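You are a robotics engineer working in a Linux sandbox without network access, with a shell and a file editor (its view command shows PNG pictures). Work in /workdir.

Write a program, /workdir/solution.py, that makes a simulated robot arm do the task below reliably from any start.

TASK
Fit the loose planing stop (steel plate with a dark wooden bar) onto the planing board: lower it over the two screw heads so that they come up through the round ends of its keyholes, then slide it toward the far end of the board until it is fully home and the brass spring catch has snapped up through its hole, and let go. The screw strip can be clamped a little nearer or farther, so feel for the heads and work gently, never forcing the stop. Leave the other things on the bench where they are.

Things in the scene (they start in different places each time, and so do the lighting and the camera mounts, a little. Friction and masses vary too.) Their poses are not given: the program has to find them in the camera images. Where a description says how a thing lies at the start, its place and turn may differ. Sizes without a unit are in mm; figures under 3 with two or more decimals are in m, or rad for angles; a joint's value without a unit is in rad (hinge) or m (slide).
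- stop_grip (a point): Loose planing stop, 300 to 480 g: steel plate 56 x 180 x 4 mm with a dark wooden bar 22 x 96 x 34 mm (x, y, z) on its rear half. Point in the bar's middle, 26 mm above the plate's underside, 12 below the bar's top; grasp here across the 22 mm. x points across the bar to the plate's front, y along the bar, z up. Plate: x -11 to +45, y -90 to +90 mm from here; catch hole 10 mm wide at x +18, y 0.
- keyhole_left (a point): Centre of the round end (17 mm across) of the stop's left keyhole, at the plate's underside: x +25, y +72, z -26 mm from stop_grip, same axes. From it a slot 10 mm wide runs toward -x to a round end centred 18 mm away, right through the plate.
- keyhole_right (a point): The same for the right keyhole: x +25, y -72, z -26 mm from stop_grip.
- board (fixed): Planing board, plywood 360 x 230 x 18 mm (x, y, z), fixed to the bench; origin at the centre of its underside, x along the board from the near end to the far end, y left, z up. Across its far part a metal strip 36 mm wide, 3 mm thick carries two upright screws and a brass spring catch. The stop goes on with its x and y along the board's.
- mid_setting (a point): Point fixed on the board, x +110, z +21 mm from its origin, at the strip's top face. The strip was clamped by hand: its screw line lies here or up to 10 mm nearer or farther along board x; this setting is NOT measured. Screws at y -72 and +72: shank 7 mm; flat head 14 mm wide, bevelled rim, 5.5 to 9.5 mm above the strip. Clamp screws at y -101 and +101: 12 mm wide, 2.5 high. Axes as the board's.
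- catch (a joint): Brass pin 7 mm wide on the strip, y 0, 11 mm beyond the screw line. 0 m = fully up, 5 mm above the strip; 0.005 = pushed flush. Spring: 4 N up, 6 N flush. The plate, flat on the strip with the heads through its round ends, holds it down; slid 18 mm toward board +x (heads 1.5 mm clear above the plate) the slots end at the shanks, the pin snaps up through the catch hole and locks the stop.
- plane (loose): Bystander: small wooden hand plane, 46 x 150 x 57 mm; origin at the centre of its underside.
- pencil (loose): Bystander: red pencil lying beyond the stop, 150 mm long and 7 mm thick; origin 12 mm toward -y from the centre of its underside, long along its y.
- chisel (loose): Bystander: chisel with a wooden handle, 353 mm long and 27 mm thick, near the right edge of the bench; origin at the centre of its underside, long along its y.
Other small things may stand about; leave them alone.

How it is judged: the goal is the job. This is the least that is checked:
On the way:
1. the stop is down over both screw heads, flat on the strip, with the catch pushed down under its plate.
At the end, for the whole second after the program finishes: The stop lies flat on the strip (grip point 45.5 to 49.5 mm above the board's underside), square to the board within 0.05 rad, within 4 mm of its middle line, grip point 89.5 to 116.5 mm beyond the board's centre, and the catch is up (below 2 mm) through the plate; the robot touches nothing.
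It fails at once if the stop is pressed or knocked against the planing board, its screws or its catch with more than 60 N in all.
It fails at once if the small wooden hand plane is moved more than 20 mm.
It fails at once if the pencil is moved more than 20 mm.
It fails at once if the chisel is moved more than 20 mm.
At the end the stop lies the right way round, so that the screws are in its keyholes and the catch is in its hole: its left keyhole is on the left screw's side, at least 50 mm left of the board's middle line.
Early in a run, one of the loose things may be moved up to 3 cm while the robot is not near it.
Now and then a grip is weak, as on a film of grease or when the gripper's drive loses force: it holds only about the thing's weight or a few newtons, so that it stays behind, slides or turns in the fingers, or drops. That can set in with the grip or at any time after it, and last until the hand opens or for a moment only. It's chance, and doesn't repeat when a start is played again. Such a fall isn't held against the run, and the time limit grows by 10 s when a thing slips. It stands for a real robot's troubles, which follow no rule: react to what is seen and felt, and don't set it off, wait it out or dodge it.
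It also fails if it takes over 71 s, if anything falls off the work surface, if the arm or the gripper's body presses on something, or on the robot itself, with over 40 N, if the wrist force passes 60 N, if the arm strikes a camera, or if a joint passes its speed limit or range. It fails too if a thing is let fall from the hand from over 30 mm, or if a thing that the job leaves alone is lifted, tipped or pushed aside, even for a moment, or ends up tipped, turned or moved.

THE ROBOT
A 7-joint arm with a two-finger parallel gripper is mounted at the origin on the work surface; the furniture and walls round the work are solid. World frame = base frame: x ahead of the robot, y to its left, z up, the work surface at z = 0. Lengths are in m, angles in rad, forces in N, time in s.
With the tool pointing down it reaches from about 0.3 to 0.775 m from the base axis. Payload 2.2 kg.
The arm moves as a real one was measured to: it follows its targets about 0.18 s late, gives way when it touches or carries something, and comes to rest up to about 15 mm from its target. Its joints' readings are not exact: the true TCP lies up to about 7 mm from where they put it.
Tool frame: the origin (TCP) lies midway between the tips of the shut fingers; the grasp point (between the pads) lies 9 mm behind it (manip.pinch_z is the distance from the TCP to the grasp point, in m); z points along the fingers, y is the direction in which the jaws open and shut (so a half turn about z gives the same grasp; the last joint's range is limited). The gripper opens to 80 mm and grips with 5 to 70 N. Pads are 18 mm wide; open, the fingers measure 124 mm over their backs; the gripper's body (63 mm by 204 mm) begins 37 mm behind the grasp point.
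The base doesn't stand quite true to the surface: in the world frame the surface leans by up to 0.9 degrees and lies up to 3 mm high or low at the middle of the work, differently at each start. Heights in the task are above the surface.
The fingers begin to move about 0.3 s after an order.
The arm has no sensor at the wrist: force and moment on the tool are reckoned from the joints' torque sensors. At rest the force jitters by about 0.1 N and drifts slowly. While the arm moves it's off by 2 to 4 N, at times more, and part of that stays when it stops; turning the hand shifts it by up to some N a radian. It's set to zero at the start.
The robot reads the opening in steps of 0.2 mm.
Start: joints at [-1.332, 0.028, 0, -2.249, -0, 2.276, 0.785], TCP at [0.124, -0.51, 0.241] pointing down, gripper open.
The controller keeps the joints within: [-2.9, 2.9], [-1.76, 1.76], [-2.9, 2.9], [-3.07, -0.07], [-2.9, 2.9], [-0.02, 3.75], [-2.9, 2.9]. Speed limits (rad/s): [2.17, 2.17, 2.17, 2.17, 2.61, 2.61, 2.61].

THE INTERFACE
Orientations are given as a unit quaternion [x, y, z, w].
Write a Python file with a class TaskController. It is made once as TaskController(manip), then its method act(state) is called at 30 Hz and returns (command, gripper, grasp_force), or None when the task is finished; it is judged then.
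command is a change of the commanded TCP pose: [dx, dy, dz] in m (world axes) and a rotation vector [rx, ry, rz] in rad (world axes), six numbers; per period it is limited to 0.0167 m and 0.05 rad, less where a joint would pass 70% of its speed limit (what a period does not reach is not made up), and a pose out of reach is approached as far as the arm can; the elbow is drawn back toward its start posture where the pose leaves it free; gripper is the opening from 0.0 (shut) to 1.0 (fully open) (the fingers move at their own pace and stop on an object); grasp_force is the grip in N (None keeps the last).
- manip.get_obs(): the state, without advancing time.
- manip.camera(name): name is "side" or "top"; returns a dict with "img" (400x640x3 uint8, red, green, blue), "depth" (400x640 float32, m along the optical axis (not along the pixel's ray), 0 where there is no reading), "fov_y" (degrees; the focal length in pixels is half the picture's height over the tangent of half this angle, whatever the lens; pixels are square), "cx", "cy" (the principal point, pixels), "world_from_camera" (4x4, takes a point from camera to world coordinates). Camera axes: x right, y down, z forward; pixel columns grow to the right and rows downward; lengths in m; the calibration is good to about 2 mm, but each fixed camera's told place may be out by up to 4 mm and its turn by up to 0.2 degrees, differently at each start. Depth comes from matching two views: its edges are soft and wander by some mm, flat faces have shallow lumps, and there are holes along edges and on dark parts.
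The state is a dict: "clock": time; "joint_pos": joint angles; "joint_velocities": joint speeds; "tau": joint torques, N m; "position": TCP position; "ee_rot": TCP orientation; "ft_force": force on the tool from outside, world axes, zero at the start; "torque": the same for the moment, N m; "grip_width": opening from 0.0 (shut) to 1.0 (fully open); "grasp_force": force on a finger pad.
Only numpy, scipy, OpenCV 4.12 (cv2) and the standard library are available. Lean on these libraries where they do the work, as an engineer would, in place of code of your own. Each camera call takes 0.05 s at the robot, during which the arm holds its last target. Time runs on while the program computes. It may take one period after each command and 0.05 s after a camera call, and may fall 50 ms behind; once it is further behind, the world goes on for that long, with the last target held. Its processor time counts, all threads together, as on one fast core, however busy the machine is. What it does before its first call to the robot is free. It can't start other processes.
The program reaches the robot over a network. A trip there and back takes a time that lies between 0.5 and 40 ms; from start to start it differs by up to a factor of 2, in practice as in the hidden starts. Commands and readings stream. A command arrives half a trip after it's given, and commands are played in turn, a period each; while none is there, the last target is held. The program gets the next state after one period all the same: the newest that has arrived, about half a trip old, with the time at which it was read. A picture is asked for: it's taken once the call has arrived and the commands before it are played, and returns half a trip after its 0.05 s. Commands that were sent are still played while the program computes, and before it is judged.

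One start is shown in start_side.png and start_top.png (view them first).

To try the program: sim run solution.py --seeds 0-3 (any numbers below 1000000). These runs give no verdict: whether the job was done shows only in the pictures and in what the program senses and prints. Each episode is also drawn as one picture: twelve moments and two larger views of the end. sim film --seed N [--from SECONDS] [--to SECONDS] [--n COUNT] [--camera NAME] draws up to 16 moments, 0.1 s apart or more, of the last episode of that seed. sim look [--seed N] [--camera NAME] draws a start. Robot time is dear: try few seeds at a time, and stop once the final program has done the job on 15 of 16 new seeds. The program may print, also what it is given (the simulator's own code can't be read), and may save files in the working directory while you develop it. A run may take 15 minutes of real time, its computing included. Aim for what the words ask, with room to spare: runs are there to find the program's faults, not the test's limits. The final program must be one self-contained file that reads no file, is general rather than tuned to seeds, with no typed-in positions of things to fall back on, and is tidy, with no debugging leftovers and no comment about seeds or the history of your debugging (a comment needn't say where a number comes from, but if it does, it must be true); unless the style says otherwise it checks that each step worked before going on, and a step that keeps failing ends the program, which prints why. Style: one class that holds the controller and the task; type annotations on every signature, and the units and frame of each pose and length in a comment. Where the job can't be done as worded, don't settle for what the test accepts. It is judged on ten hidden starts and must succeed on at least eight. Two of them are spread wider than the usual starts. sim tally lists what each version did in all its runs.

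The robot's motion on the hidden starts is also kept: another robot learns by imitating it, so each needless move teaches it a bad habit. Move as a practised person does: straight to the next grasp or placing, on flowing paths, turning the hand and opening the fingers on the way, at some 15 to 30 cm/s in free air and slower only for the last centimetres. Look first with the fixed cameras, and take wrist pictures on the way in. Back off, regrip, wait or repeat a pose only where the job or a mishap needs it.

View /workdir/start_side.png

View /workdir/start_top.png

```bash
cd /workdir; ls -la; sim --help; sim run --help; sim look --help; sim film --help; nproc; python3 -c "import matplotlib; print(matplotlib.__version__)"; python3 -V
```

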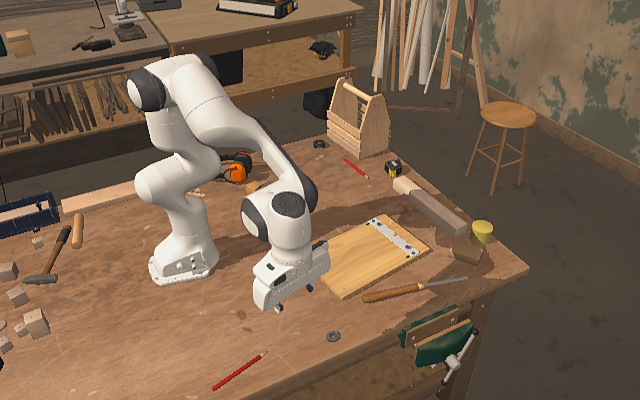

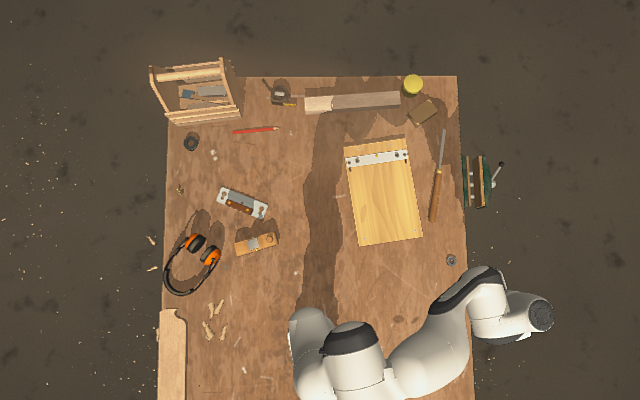

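```text
total 724
drwxr-xr-x  3 agent agent   4096 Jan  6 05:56 .
drwxr-xr-x 23 root  root    4096 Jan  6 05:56 ..
drwxr-xr-x  2 agent agent   4096 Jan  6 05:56 pics
-rw-r--r--  1 agent agent 398532 Jan  1  1970 start_side.png
-rw-r--r--  1 agent agent 326518 Jan  1  1970 start_top.png
usage: sim [-h] {run,look,film,tally} ...

positional arguments:
  {run,look,film,tally}

options:
  -h, --help            show this help message and exit
usage: sim run [-h] [--seeds SEEDS] [--film] program

positional arguments:
  program

options:
  -h, --help     show this help message and exit
  --seeds SEEDS
  --film
usage: sim look [-h] [--seed SEED] [--camera CAMERA]

options:
  -h, --help       show this help message and exit
  --seed SEED
  --camera CAMERA
usage: sim film [-h] [--seed SEED] [--from START] [--to STOP] [--n N]
                [--camera CAMERA]

options:
  -h, --help       show this help message and exit
  --seed SEED
  --from START
  --to STOP
  --n N
  --camera CAMERA
4
Python 3.13.15
Traceback (most recent call last):
  File "<string>", line 1, in <module>
    import matplotlib; print(matplotlib.__version__)
    ^^^^^^^^^^^^^^^^^
ModuleNotFoundError: No module named 'matplotlib'
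```

```bash
cd /workdir; mkdir -p data; cat > cap.py <<'E'
import numpy as np, pickle, time, os
class TaskController:
    def __init__(s, manip):
        s.m=manip; s.n=0
    def act(s, st):
        if s.n==0:
            d={'st':st}
            for k in ('top','side'):
                d[k]=[s.m.camera(k) for i in range(3)]
            i=len(os.listdir('/workdir/data'))
            pickle.dump(d,open(f'/workdir/data/c{i}.pkl','wb'))
            print(i,st,s.m.pinch_z,[a for a in dir(s.m) if a[0]!='_'])
            for k in ('top','side'):
                print({a:b for a,b in d[k][0].items() if a not in('img','depth')})
        s.n+=1
        return None
E
time sim run cap.py --seeds 0-7; ls data pics
```

```text
seed 0: ran (1.84 s)
  peaks (forces smoothed over 0.04 s; joint_speed as a share of its limit): {'wrist_N': 0.08, 'joint_speed': 0.0}
  printed:
    2 {'clock': 0.0, 'joint_pos': array([-1.33210272e+00,  2.64314625e-02,  1.22658432e-04, -2.24804612e+00,
            4.13079698e-08,  2.27614516e+00,  7.85409362e-01]), 'joint_velocities': array([-0.00189613, -0.00174297, -0.00187616, -0.00031726,  0.00069364,
            0.00346519,  0.00040165]), 'tau': array([-7.38298174e-02, -2.86930144e+01, -1.54736969e-02,  2.07719314e+01,
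            4.78965738e-01,  2.22543202e+00,  2.20606406e-01]), 'position': array([ 0.12427429, -0.51044426,  0.24210064]), 'ee_rot': array([ 7.86301378e-01, -6.17842575e-01,  6.56626201e-04,  5.13854804e-04]), 'ft_force': array([0., 0., 0.]), 'torque': array([-0.00156379, -0.00101152, -0.00235219]), 'grasp_force': 0.0, 'grip_width': 1.0002484472049689} 0.0088 ['MotionError', 'camera', 'get_obs', 'pinch_z']
    {'fov_y': 50.121408502759955, 'cx': 320.26779053882166, 'cy': 200.33406114918657, 'world_from_camera': array([[ 4.06058142e-03, -9.91037754e-01,  1.33520343e-01,
             2.70350582e-01],
           [-9.99971829e-01, -3.18122545e-03,  6.79860822e-03,
            -5.80113551e-04],
           [-6.31291911e-03, -1.33544188e-01, -9.91022753e-01,
             1.52602747e+00],
           [ 0.00000000e+00,  0.00000000e+00,  0.00000000e+00,
             1.00000000e+00]])}
    {'fov_y': 43.27731106485183, 'cx': 322.48532959504746, 'cy': 202.81866035962003, 'world_from_camera': array([[ 0.88499643, -0.29826195,  0.35752081, -0.17752545],
           [-0.46506863, -0.52968459,  0.70932743, -1.26523649],
           [-0.02219212, -0.79402395, -0.60748125,  1.12228711],
           [ 0.        ,  0.        ,  0.        ,  1.        ]])}
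seed 1: ran (1.82 s)
  peaks (forces smoothed over 0.04 s; joint_speed as a share of its limit): {'wrist_N': 0.06, 'joint_speed': 0.0}
  printed:
    1 {'clock': 0.0, 'joint_pos': array([-1.33209914e+00,  2.64323194e-02,  1.01133813e-04, -2.24805465e+00,
            1.48246796e-06,  2.27616028e+00,  7.85397562e-01]), 'joint_velocities': array([-0.00159934,  0.00011015,  0.00204776,  0.00221017,  0.00120964,
            0.0025594 ,  0.00075054]), 'tau': array([  0.34783561, -28.80330687,   0.40254014,  20.73508959,
             0.49220148,   2.22241878,   0.22003756]), 'position': array([ 0.12426519, -0.51044626,  0.24209782]), 'ee_rot': array([ 7.86299194e-01, -6.17845351e-01,  6.59036250e-04,  5.15427736e-04]), 'ft_force': array([0., 0., 0.]), 'torque': array([ 0.00232116, -0.00531071,  0.00157123]), 'grasp_force': 0.0, 'grip_width': 1.0002484472049689} 0.0088 ['MotionError', 'camera', 'get_obs', 'pinch_z']
    {'fov_y': 50.121408502759955, 'cx': 320.26779053882166, 'cy': 200.33406114918657, 'world_from_camera': array([[-0.0192109 , -0.99483905,  0.0996303 ,  0.29110024],
           [-0.99979922,  0.01854718, -0.00758391,  0.00196428],
           [ 0.00569691, -0.09975599, -0.99499562,  1.52238063],
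           [ 0.        ,  0.        ,  0.        ,  1.        ]])}
    {'fov_y': 43.27731106485183, 'cx': 322.48532959504746, 'cy': 202.81866035962003, 'world_from_camera': array([[ 0.89102971, -0.30210434,  0.33882006, -0.14591057],
           [-0.45355547, -0.56156508,  0.6920492 , -1.24967286],
           [-0.01880155, -0.77031009, -0.63739224,  1.16137813],
           [ 0.        ,  0.        ,  0.        ,  1.        ]])}
seed 2: ran (1.82 s)
  peaks (forces smoothed over 0.04 s; joint_speed as a share of its limit): {'wrist_N': 0.09, 'joint_speed': 0.0}
  printed:
    3 {'clock': 0.0, 'joint_pos': array([-1.33208108e+00,  2.64381372e-02,  1.23168019e-04, -2.24804629e+00,
           -4.69013276e-06,  2.27616619e+00,  7.85401438e-01]), 'joint_velocities': array([ 0.00111574, -0.00037649,  0.00097722, -0.00219671,  0.00073468,
            0.00058571,  0.00023535]), 'tau': array([ -0.17464096, -28.66136338,  -0.13551712,  20.78480014,
             0.48655854,   2.22938777,   0.19681398]), 'position': array([ 0.12428602, -0.51044545,  0.24209892]), 'ee_rot': array([ 7.86311612e-01, -6.17829541e-01,  6.61099541e-04,  5.19645315e-04]), 'ft_force': array([0., 0., 0.]), 'torque': array([ 0.00058458,  0.00304978, -0.00166102]), 'grasp_force': 0.0, 'grip_width': 1.0002484472049689} 0.0088 ['MotionError', 'camera', 'get_obs', 'pinch_z']
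    {'fov_y': 50.121408502759955, 'cx': 320.26779053882166, 'cy': 200.33406114918657, 'world_from_camera': array([[-0.02888799, -0.99077738,  0.13238451,  0.25264051],
           [-0.99944711,  0.03081063,  0.01249734, -0.02194736],
           [-0.01646093, -0.13195029, -0.99111965,  1.54572654],
           [ 0.        ,  0.        ,  0.        ,  1.        ]])}
    {'fov_y': 43.27731106485183, 'cx': 322.48532959504746, 'cy': 202.81866035962003, 'world_from_camera': array([[ 0.89133454, -0.28450972,  0.35295462, -0.15877565],
           [-0.45299459, -0.52829149,  0.71812534, -1.26877211],
           [-0.01785071, -0.79997645, -0.59976581,  1.1322962 ],
           [ 0.        ,  0.        ,  0.        ,  1.        ]])}
seed 3: ran (1.84 s)
  peaks (forces smoothed over 0.04 s; joint_speed as a share of its limit): {'wrist_N': 0.13, 'joint_speed': 0.0}
  printed:
    0 {'clock': 0.0, 'joint_pos': array([-1.33207945e+00,  2.64314357e-02,  1.62317988e-04, -2.24804852e+00,
            9.61648451e-06,  2.27615655e+00,  7.85403456e-01]), 'joint_velocities': array([ 7.66958455e-05,  4.33228512e-04, -6.32459950e-04, -5.93411187e-04,
            2.83281300e-04, -1.63954134e-03, -2.87804528e-04]), 'tau': array([ -0.45604379, -28.84556868,  -0.42251275,  20.67123725,
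             0.48552386,   2.22707094,   0.22629398]), 'position': array([ 0.12430788, -0.51043766,  0.24210062]), 'ee_rot': array([ 7.86320721e-01, -6.17817951e-01,  6.62766444e-04,  5.13343447e-04]), 'ft_force': array([0., 0., 0.]), 'torque': array([-0.00154483, -0.0021476 , -0.00328405]), 'grasp_force': 0.0, 'grip_width': 1.0002484472049689} 0.0088 ['MotionError', 'camera', 'get_obs', 'pinch_z']
    {'fov_y': 50.121408502759955, 'cx': 320.26779053882166, 'cy': 200.33406114918657, 'world_from_camera': array([[-0.01241115, -0.99099801,  0.13330006,  0.24927723],
           [-0.99988252,  0.01349915,  0.00726134, -0.01305386],
           [-0.00899541, -0.13319427, -0.99104913,  1.53694295],
           [ 0.        ,  0.        ,  0.        ,  1.        ]])}
    {'fov_y': 43.27731106485183, 'cx': 322.48532959504746, 'cy': 202.81866035962003, 'world_from_camera': array([[ 0.89826949, -0.24176979,  0.36695954, -0.19506078],
           [-0.43805283, -0.55905344,  0.7039666 , -1.2651609 ],
           [ 0.03495213, -0.79309938, -0.60808858,  1.12653952],
           [ 0.        ,  0.        ,  0.        ,  1.        ]])}
seed 4: ran (1.84 s)
  peaks (forces smoothed over 0.04 s; joint_speed as a share of its limit): {'wrist_N': 0.07, 'joint_speed': 0.0}
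  printed:
    5 {'clock': 0.0, 'joint_pos': array([-1.33209764e+00,  2.64302594e-02,  1.03349328e-04, -2.24804589e+00,
            2.86312493e-06,  2.27615636e+00,  7.85390670e-01]), 'joint_velocities': array([-5.55225215e-04, -9.57718660e-04, -1.46275415e-03,  7.25940359e-04,
            5.48343582e-04,  5.76609739e-04, -4.57325509e-05]), 'tau': array([  0.26490483, -28.90083386,   0.28748398,  20.68584584,
             0.46766525,   2.24017935,   0.19113511]), 'position': array([ 0.12426792, -0.51044855,  0.24210236]), 'ee_rot': array([ 7.86302193e-01, -6.17841529e-01,  6.62093231e-04,  5.17125461e-04]), 'ft_force': array([0., 0., 0.]), 'torque': array([ 0.00609986, -0.00438117,  0.00655055]), 'grasp_force': 0.0, 'grip_width': 1.0002484472049689} 0.0088 ['MotionError', 'camera', 'get_obs', 'pinch_z']
    {'fov_y': 50.121408502759955, 'cx': 320.26779053882166, 'cy': 200.33406114918657, 'world_from_camera': array([[-0.03137459, -0.99147566,  0.12645812,  0.2873737 ],
           [-0.99948483,  0.03026602, -0.01067871,  0.00323283],
           [ 0.00676029, -0.12672802, -0.99191447,  1.52232029],
           [ 0.        ,  0.        ,  0.        ,  1.        ]])}
    {'fov_y': 43.27731106485183, 'cx': 322.48532959504746, 'cy': 202.81866035962003, 'world_from_camera': array([[ 0.89366135, -0.27257088,  0.35647512, -0.1609569 ],
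           [-0.44861462, -0.56159299,  0.6952397 , -1.24559671],
           [ 0.01069183, -0.78122879, -0.62415323,  1.1651583 ],
           [ 0.        ,  0.        ,  0.        ,  1.        ]])}
seed 5: ran (1.82 s)
  peaks (forces smoothed over 0.04 s; joint_speed as a share of its limit): {'wrist_N': 0.07, 'joint_speed': 0.0}
  printed:
    6 {'clock': 0.0, 'joint_pos': array([-1.33209096e+00,  2.64332777e-02,  1.15891471e-04, -2.24805577e+00,
            4.02195500e-06,  2.27615046e+00,  7.85388773e-01]), 'joint_velocities': array([-9.21838047e-04, -1.74459785e-03,  7.31546339e-04, -6.89786574e-05,
            1.08935690e-03, -1.91524395e-03, -1.36343206e-03]), 'tau': array([ -0.09367419, -28.61511372,  -0.04935616,  20.78618514,
             0.47247794,   2.22923018,   0.22959526]), 'position': array([ 0.12427656, -0.51044072,  0.24209596]), 'ee_rot': array([ 7.86308489e-01, -6.17833530e-01,  6.55080148e-04,  5.10833245e-04]), 'ft_force': array([0., 0., 0.]), 'torque': array([-0.00051551,  0.00137985,  0.00221192]), 'grasp_force': 0.0, 'grip_width': 1.0002484472049689} 0.0088 ['MotionError', 'camera', 'get_obs', 'pinch_z']
    {'fov_y': 50.121408502759955, 'cx': 320.26779053882166, 'cy': 200.33406114918657, 'world_from_camera': array([[-0.01840761, -0.99002074,  0.13971433,  0.24820778],
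           [-0.99975944,  0.01989244,  0.00923845, -0.02017893],
           [-0.01192551, -0.13951066, -0.99014876,  1.54634256],
           [ 0.        ,  0.        ,  0.        ,  1.        ]])}
    {'fov_y': 43.27731106485183, 'cx': 322.48532959504746, 'cy': 202.81866035962003, 'world_from_camera': array([[ 0.89891931, -0.28046178,  0.33657877, -0.14792376],
           [-0.43752258, -0.53475977,  0.72291492, -1.27517511],
           [-0.02276122, -0.79710299, -0.60341424,  1.12067059],
           [ 0.        ,  0.        ,  0.        ,  1.        ]])}
seed 6: ran (1.77 s)
  peaks (forces smoothed over 0.04 s; joint_speed as a share of its limit): {'wrist_N': 0.07, 'joint_speed': 0.0}
  printed:
    4 {'clock': 0.0, 'joint_pos': array([-1.33210546e+00,  2.64277588e-02,  1.01533859e-04, -2.24805131e+00,
           -6.83003834e-06,  2.27616426e+00,  7.85398744e-01]), 'joint_velocities': array([ 1.27323112e-04, -6.85568837e-04, -3.15631336e-04,  1.34489127e-03,
            5.33619084e-04, -2.90709175e-04,  4.87969511e-06]), 'tau': array([  0.29456415, -28.74032282,   0.31851983,  20.74333936,
             0.45596112,   2.23214574,   0.20448668]), 'position': array([ 0.1242619 , -0.51044977,  0.24210202]), 'ee_rot': array([ 7.86298659e-01, -6.17846024e-01,  6.61755561e-04,  5.21587955e-04]), 'ft_force': array([0., 0., 0.]), 'torque': array([0.00268359, 0.00097659, 0.00124467]), 'grasp_force': 0.0, 'grip_width': 1.0002484472049689} 0.0088 ['MotionError', 'camera', 'get_obs', 'pinch_z']
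    {'fov_y': 50.121408502759955, 'cx': 320.26779053882166, 'cy': 200.33406114918657, 'world_from_camera': array([[ 0.02292879, -0.99293371,  0.11643422,  0.27299955],
           [-0.9997255 , -0.0222114 ,  0.00745528, -0.02350525],
           [-0.00481644, -0.11657319, -0.99317042,  1.55112254],
           [ 0.        ,  0.        ,  0.        ,  1.        ]])}
    {'fov_y': 43.27731106485183, 'cx': 322.48532959504746, 'cy': 202.81866035962003, 'world_from_camera': array([[ 0.89622582, -0.27832576,  0.34541866, -0.16179003],
           [-0.44354858, -0.55061893,  0.70716579, -1.26577628],
           [-0.0066284 , -0.7869902 , -0.61692989,  1.15839219],
           [ 0.        ,  0.        ,  0.        ,  1.        ]])}
seed 7: ran (1.82 s)
  peaks (forces smoothed over 0.04 s; joint_speed as a share of its limit): {'wrist_N': 0.12, 'joint_speed': 0.0}
  printed:
    7 {'clock': 0.0, 'joint_pos': array([-1.33209029e+00,  2.64391032e-02,  1.38903320e-04, -2.24805767e+00,
            2.93616086e-06,  2.27615229e+00,  7.85398545e-01]), 'joint_velocities': array([ 2.87231788e-05,  9.16381665e-05,  1.40370919e-03, -1.32086433e-03,
            6.34687406e-04,  4.87612804e-04, -4.92813869e-04]), 'tau': array([ -0.2694511 , -28.6605748 ,  -0.28676221,  20.81562593,
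             0.4759375 ,   2.20541596,   0.22282208]), 'position': array([ 0.12428837, -0.51043692,  0.24209224]), 'ee_rot': array([ 7.86313003e-01, -6.17827789e-01,  6.52703934e-04,  5.09087329e-04]), 'ft_force': array([0., 0., 0.]), 'torque': array([-0.00327579,  0.00219375,  0.005943  ]), 'grasp_force': 0.0, 'grip_width': 1.0002484472049689} 0.0088 ['MotionError', 'camera', 'get_obs', 'pinch_z']
    {'fov_y': 50.121408502759955, 'cx': 320.26779053882166, 'cy': 200.33406114918657, 'world_from_camera': array([[-0.01666212, -0.9921065 ,  0.12428624,  0.26336731],
           [-0.99981264,  0.01530733, -0.0118476 , -0.00777575],
           [ 0.00985159, -0.12446036, -0.99217567,  1.51666455],
           [ 0.        ,  0.        ,  0.        ,  1.        ]])}
    {'fov_y': 43.27731106485183, 'cx': 322.48532959504746, 'cy': 202.81866035962003, 'world_from_camera': array([[ 0.9011784 , -0.24335246,  0.35868799, -0.183359  ],
           [-0.43305853, -0.54058589,  0.72126778, -1.28952031],
           [ 0.01837938, -0.80532383, -0.59255018,  1.10432888],
           [ 0.        ,  0.        ,  0.        ,  1.        ]])}
8 run
data:
c0.pkl
c1.pkl
c2.pkl
c3.pkl
c4.pkl
c5.pkl
c6.pkl
c7.pkl

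pics:

real	0m46.146s
user	0m0.065s
sys	0m0.016s
```

```bash
cd /workdir; cat > v.py <<'E'
import numpy as np,pickle,cv2
def ortho(c,z,x0=0.2,x1=0.9,y0=-0.5,y1=0.55,res=0.001,img=None):
    xs=np.arange(x1,x0,-res);ys=np.arange(y1,y0,-res)
    X,Y=np.meshgrid(xs,ys,indexing='ij')
    P=np.stack([X,Y,X*0+z],-1);T=c['world_from_camera']
    p=(P-T[:3,3])@T[:3,:3];f=200/np.tan(np.radians(c['fov_y'])/2)
    u=(p[...,0]/p[...,2]*f+c['cx']).astype('f');v=(p[...,1]/p[...,2]*f+c['cy']).astype('f')
    return cv2.remap(c['img'] if img is None else img,u,v,cv2.INTER_CUBIC)
def cloud(c):
    f=200/np.tan(np.radians(c['fov_y'])/2);v,u=np.mgrid[:400,:640];d=c['depth'];T=c['world_from_camera']
    P=np.stack([(u-c['cx'])/f*d,(v-c['cy'])/f*d,d],-1)@T[:3,:3].T+T[:3,3];P[d==0]=np.nan
    return P
if __name__=='__main__':
    o=[]
    for i in range(8):
        d=pickle.load(open(f'data/c{i}.pkl','rb'));o.append(ortho(d['top'][0],0.01,res=0.0015))
    cv2.imwrite('a.png',np.vstack([np.hstack(o[i:i+2]) for i in range(0,8,2)])[...,::-1])
    d=pickle.load(open(f'data/c2.pkl','rb'));c=d['top'][0]
    z=cloud(c)[...,2];zi=cv2.applyColorMap(np.clip(np.nan_to_num((z+0.01)/0.06*255),0,255).astype('u1'),cv2.COLORMAP_TURBO)
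    s=np.s_[110:270,190:460]
    cv2.imwrite('b.png',np.vstack([cv2.resize(a[s],None,fx=5,fy=5,interpolation=0) for a in (c['img'][...,::-1],zi)]))
    print(np.std(c['img'].astype(float)-d['top'][1]['img']),np.nanmedian(abs(z-cloud(d['top'][1])[...,2])))
E
python3 v.py
```

View /workdir/a.png

View /workdir/b.png

```text
0.8254709536543854 0.005699810738372335
```

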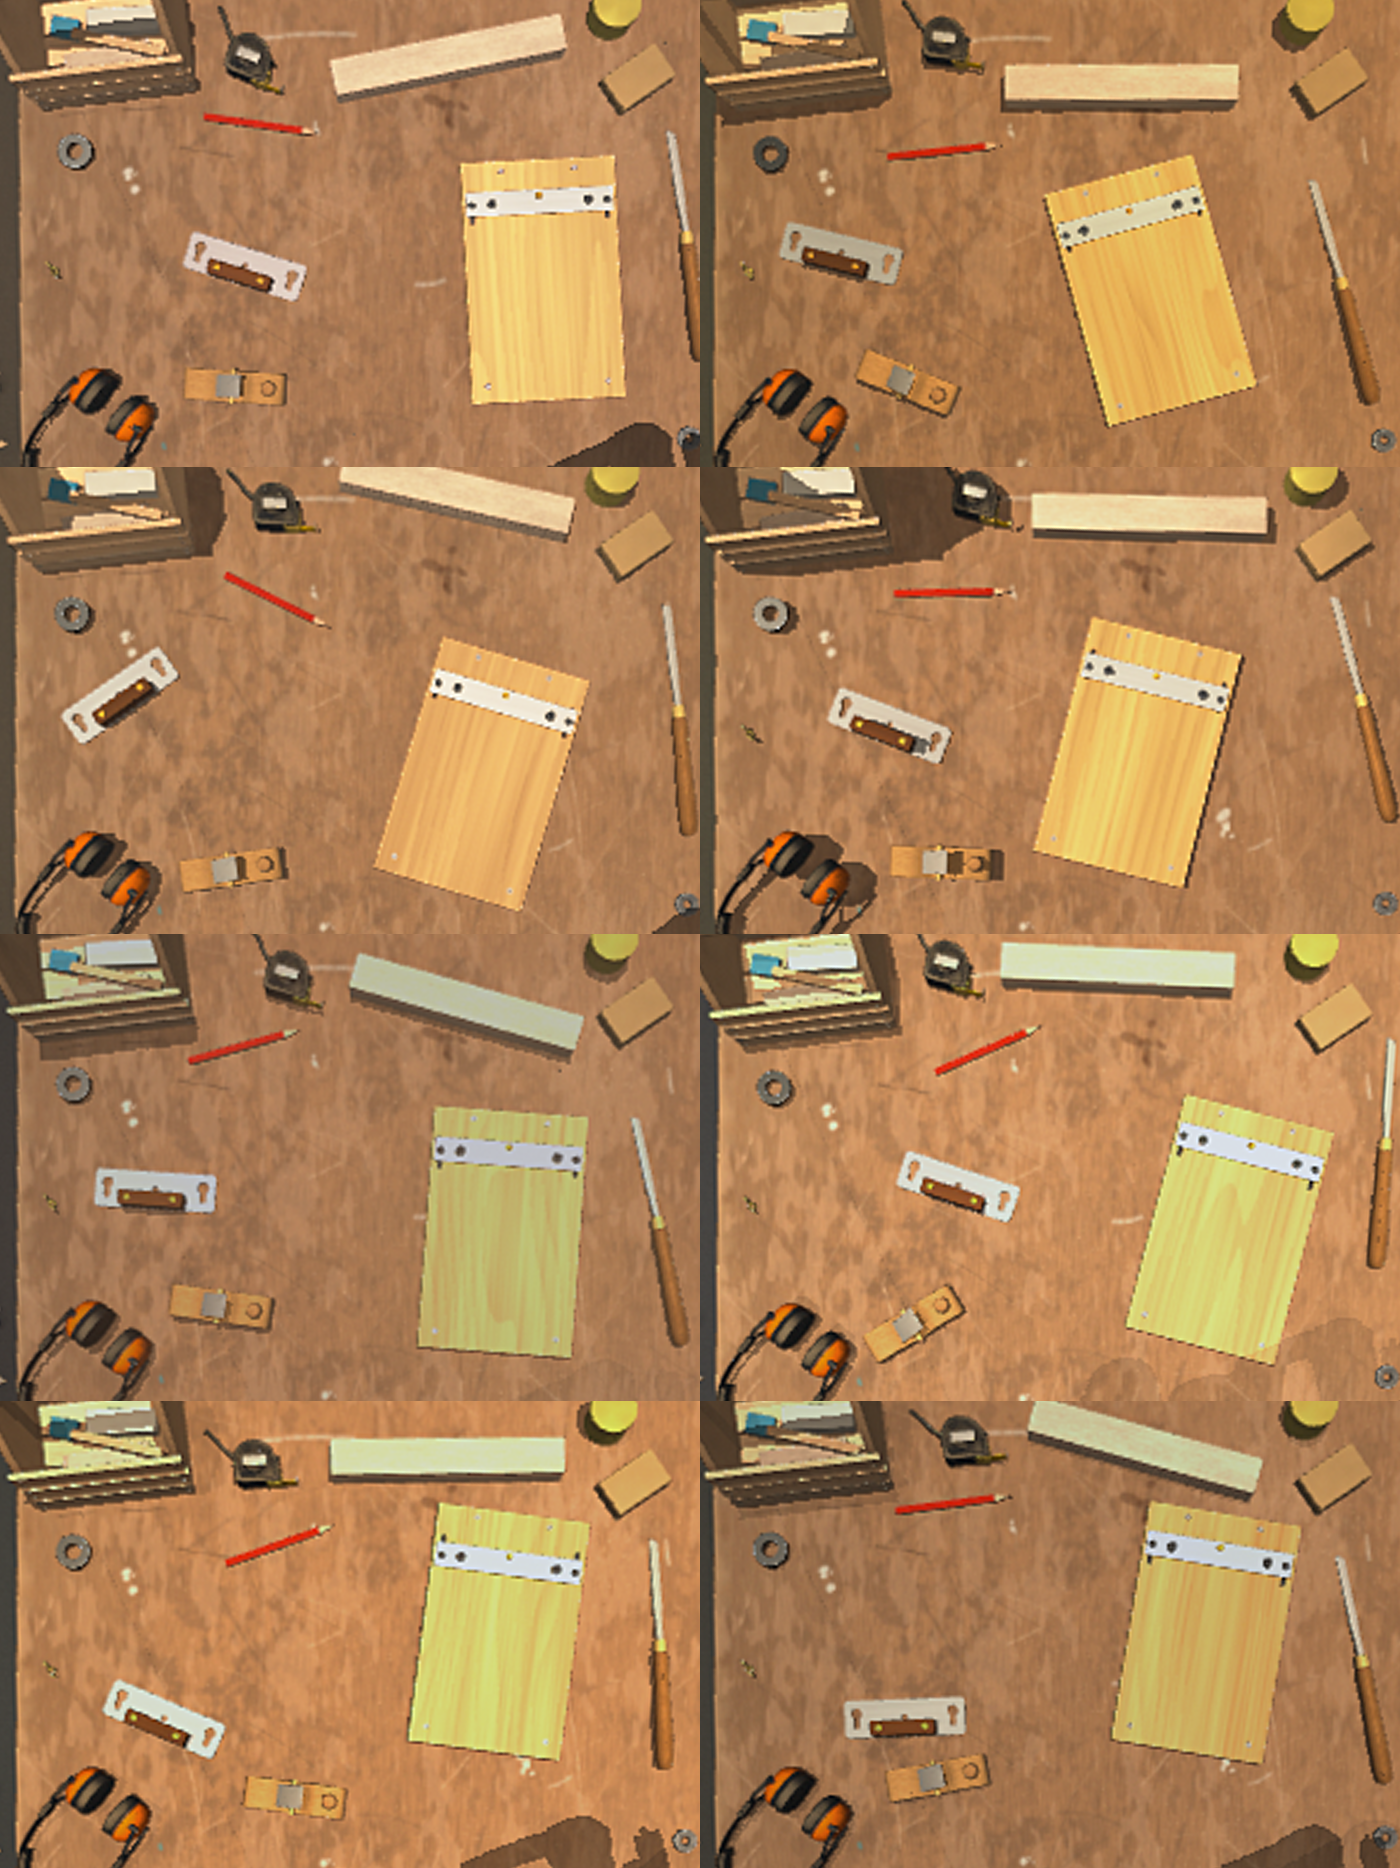

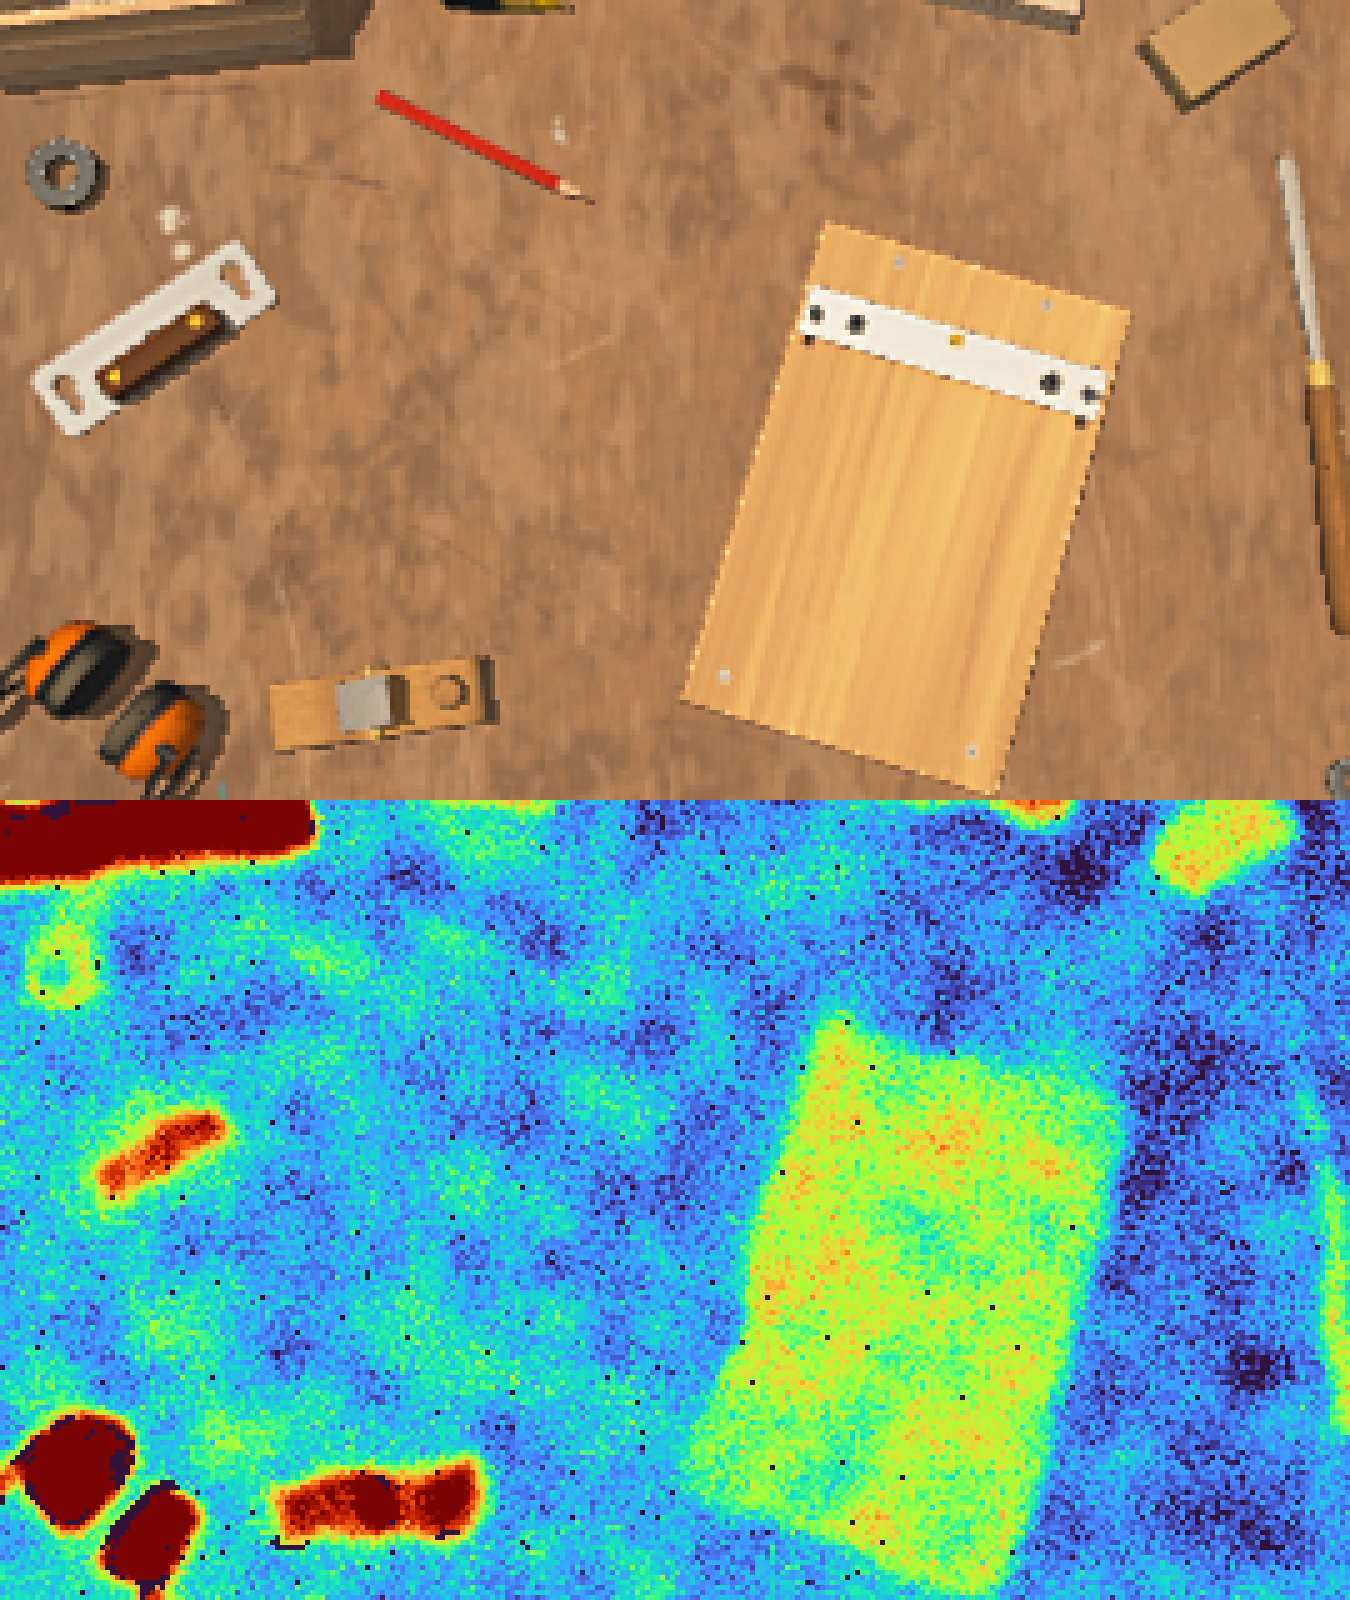

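```bash
cd /workdir; cat > v2.py <<'E'
from v import *
rows=[]
for i in (0,1,4,5):
    d=pickle.load(open(f'data/c{i}.pkl','rb'))
    r=[]
    for k,s in(('top',np.s_[135:190,325:435]),('side',np.s_[205:260,345:455])):
        im=d[k][0]['img'][s].astype('f')
        q=np.clip((im[...,2]/(im[...,0]+5)-0.3)*300,0,255)
        r.append(im[...,::-1]); r.append(np.dstack([q]*3))
    rows.append(np.hstack(r))
cv2.imwrite('a.png',cv2.resize(np.vstack(rows).astype('u1'),None,fx=4.4,fy=4.4,interpolation=0))
for i in range(8):
    d=pickle.load(open(f'data/c{i}.pkl','rb'))
    for k in('top','side'):
        P=cloud(d[k][0]).reshape(-1,3);P=P[(P[:,0]>.15)&(P[:,0]<.8)&(abs(P[:,1])<.4)&(abs(P[:,2])<.03)]
        A=np.c_[P[:,0]-.5,P[:,1],P[:,0]*0+1];w=np.ones(len(P),bool)
        for t in(.015,.01,.008,.008,.008):
            c=np.linalg.lstsq(A[w],P[w,2])[0];w=abs(A@c-P[:,2])<t
        print(i,k,(c*1000).round(1),w.mean().round(2))
E
python3 v2.py
```

View /workdir/a.png

```text
0 top [13.7 -0.1  4.1] 0.74
0 side [ 10.3 -23.5   5.2] 0.66
1 top [-12.8   0.1  -0. ] 0.72
1 side [-11.9   1.2   4.6] 0.68
2 top [-3.7  8.8  3.6] 0.73
2 side [-1. 10. -6.] 0.67
3 top [ 2.1 12.4 -2.2] 0.72
3 side [ 7.6 13.2 -4. ] 0.69
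4 top [-8.8 -2.1  6.7] 0.75
4 side [-2.9 -0.   3. ] 0.63
5 top [-11.3  -6.7  -1.7] 0.74
5 side [-14.3  -6.2   5.9] 0.65
6 top [ 3.1 10.9 -4.3] 0.72
6 side [ 8.8 11.   6. ] 0.6
7 top [12.4 10.4 -1.7] 0.74
7 side [6.6 8.1 0.6] 0.64
```

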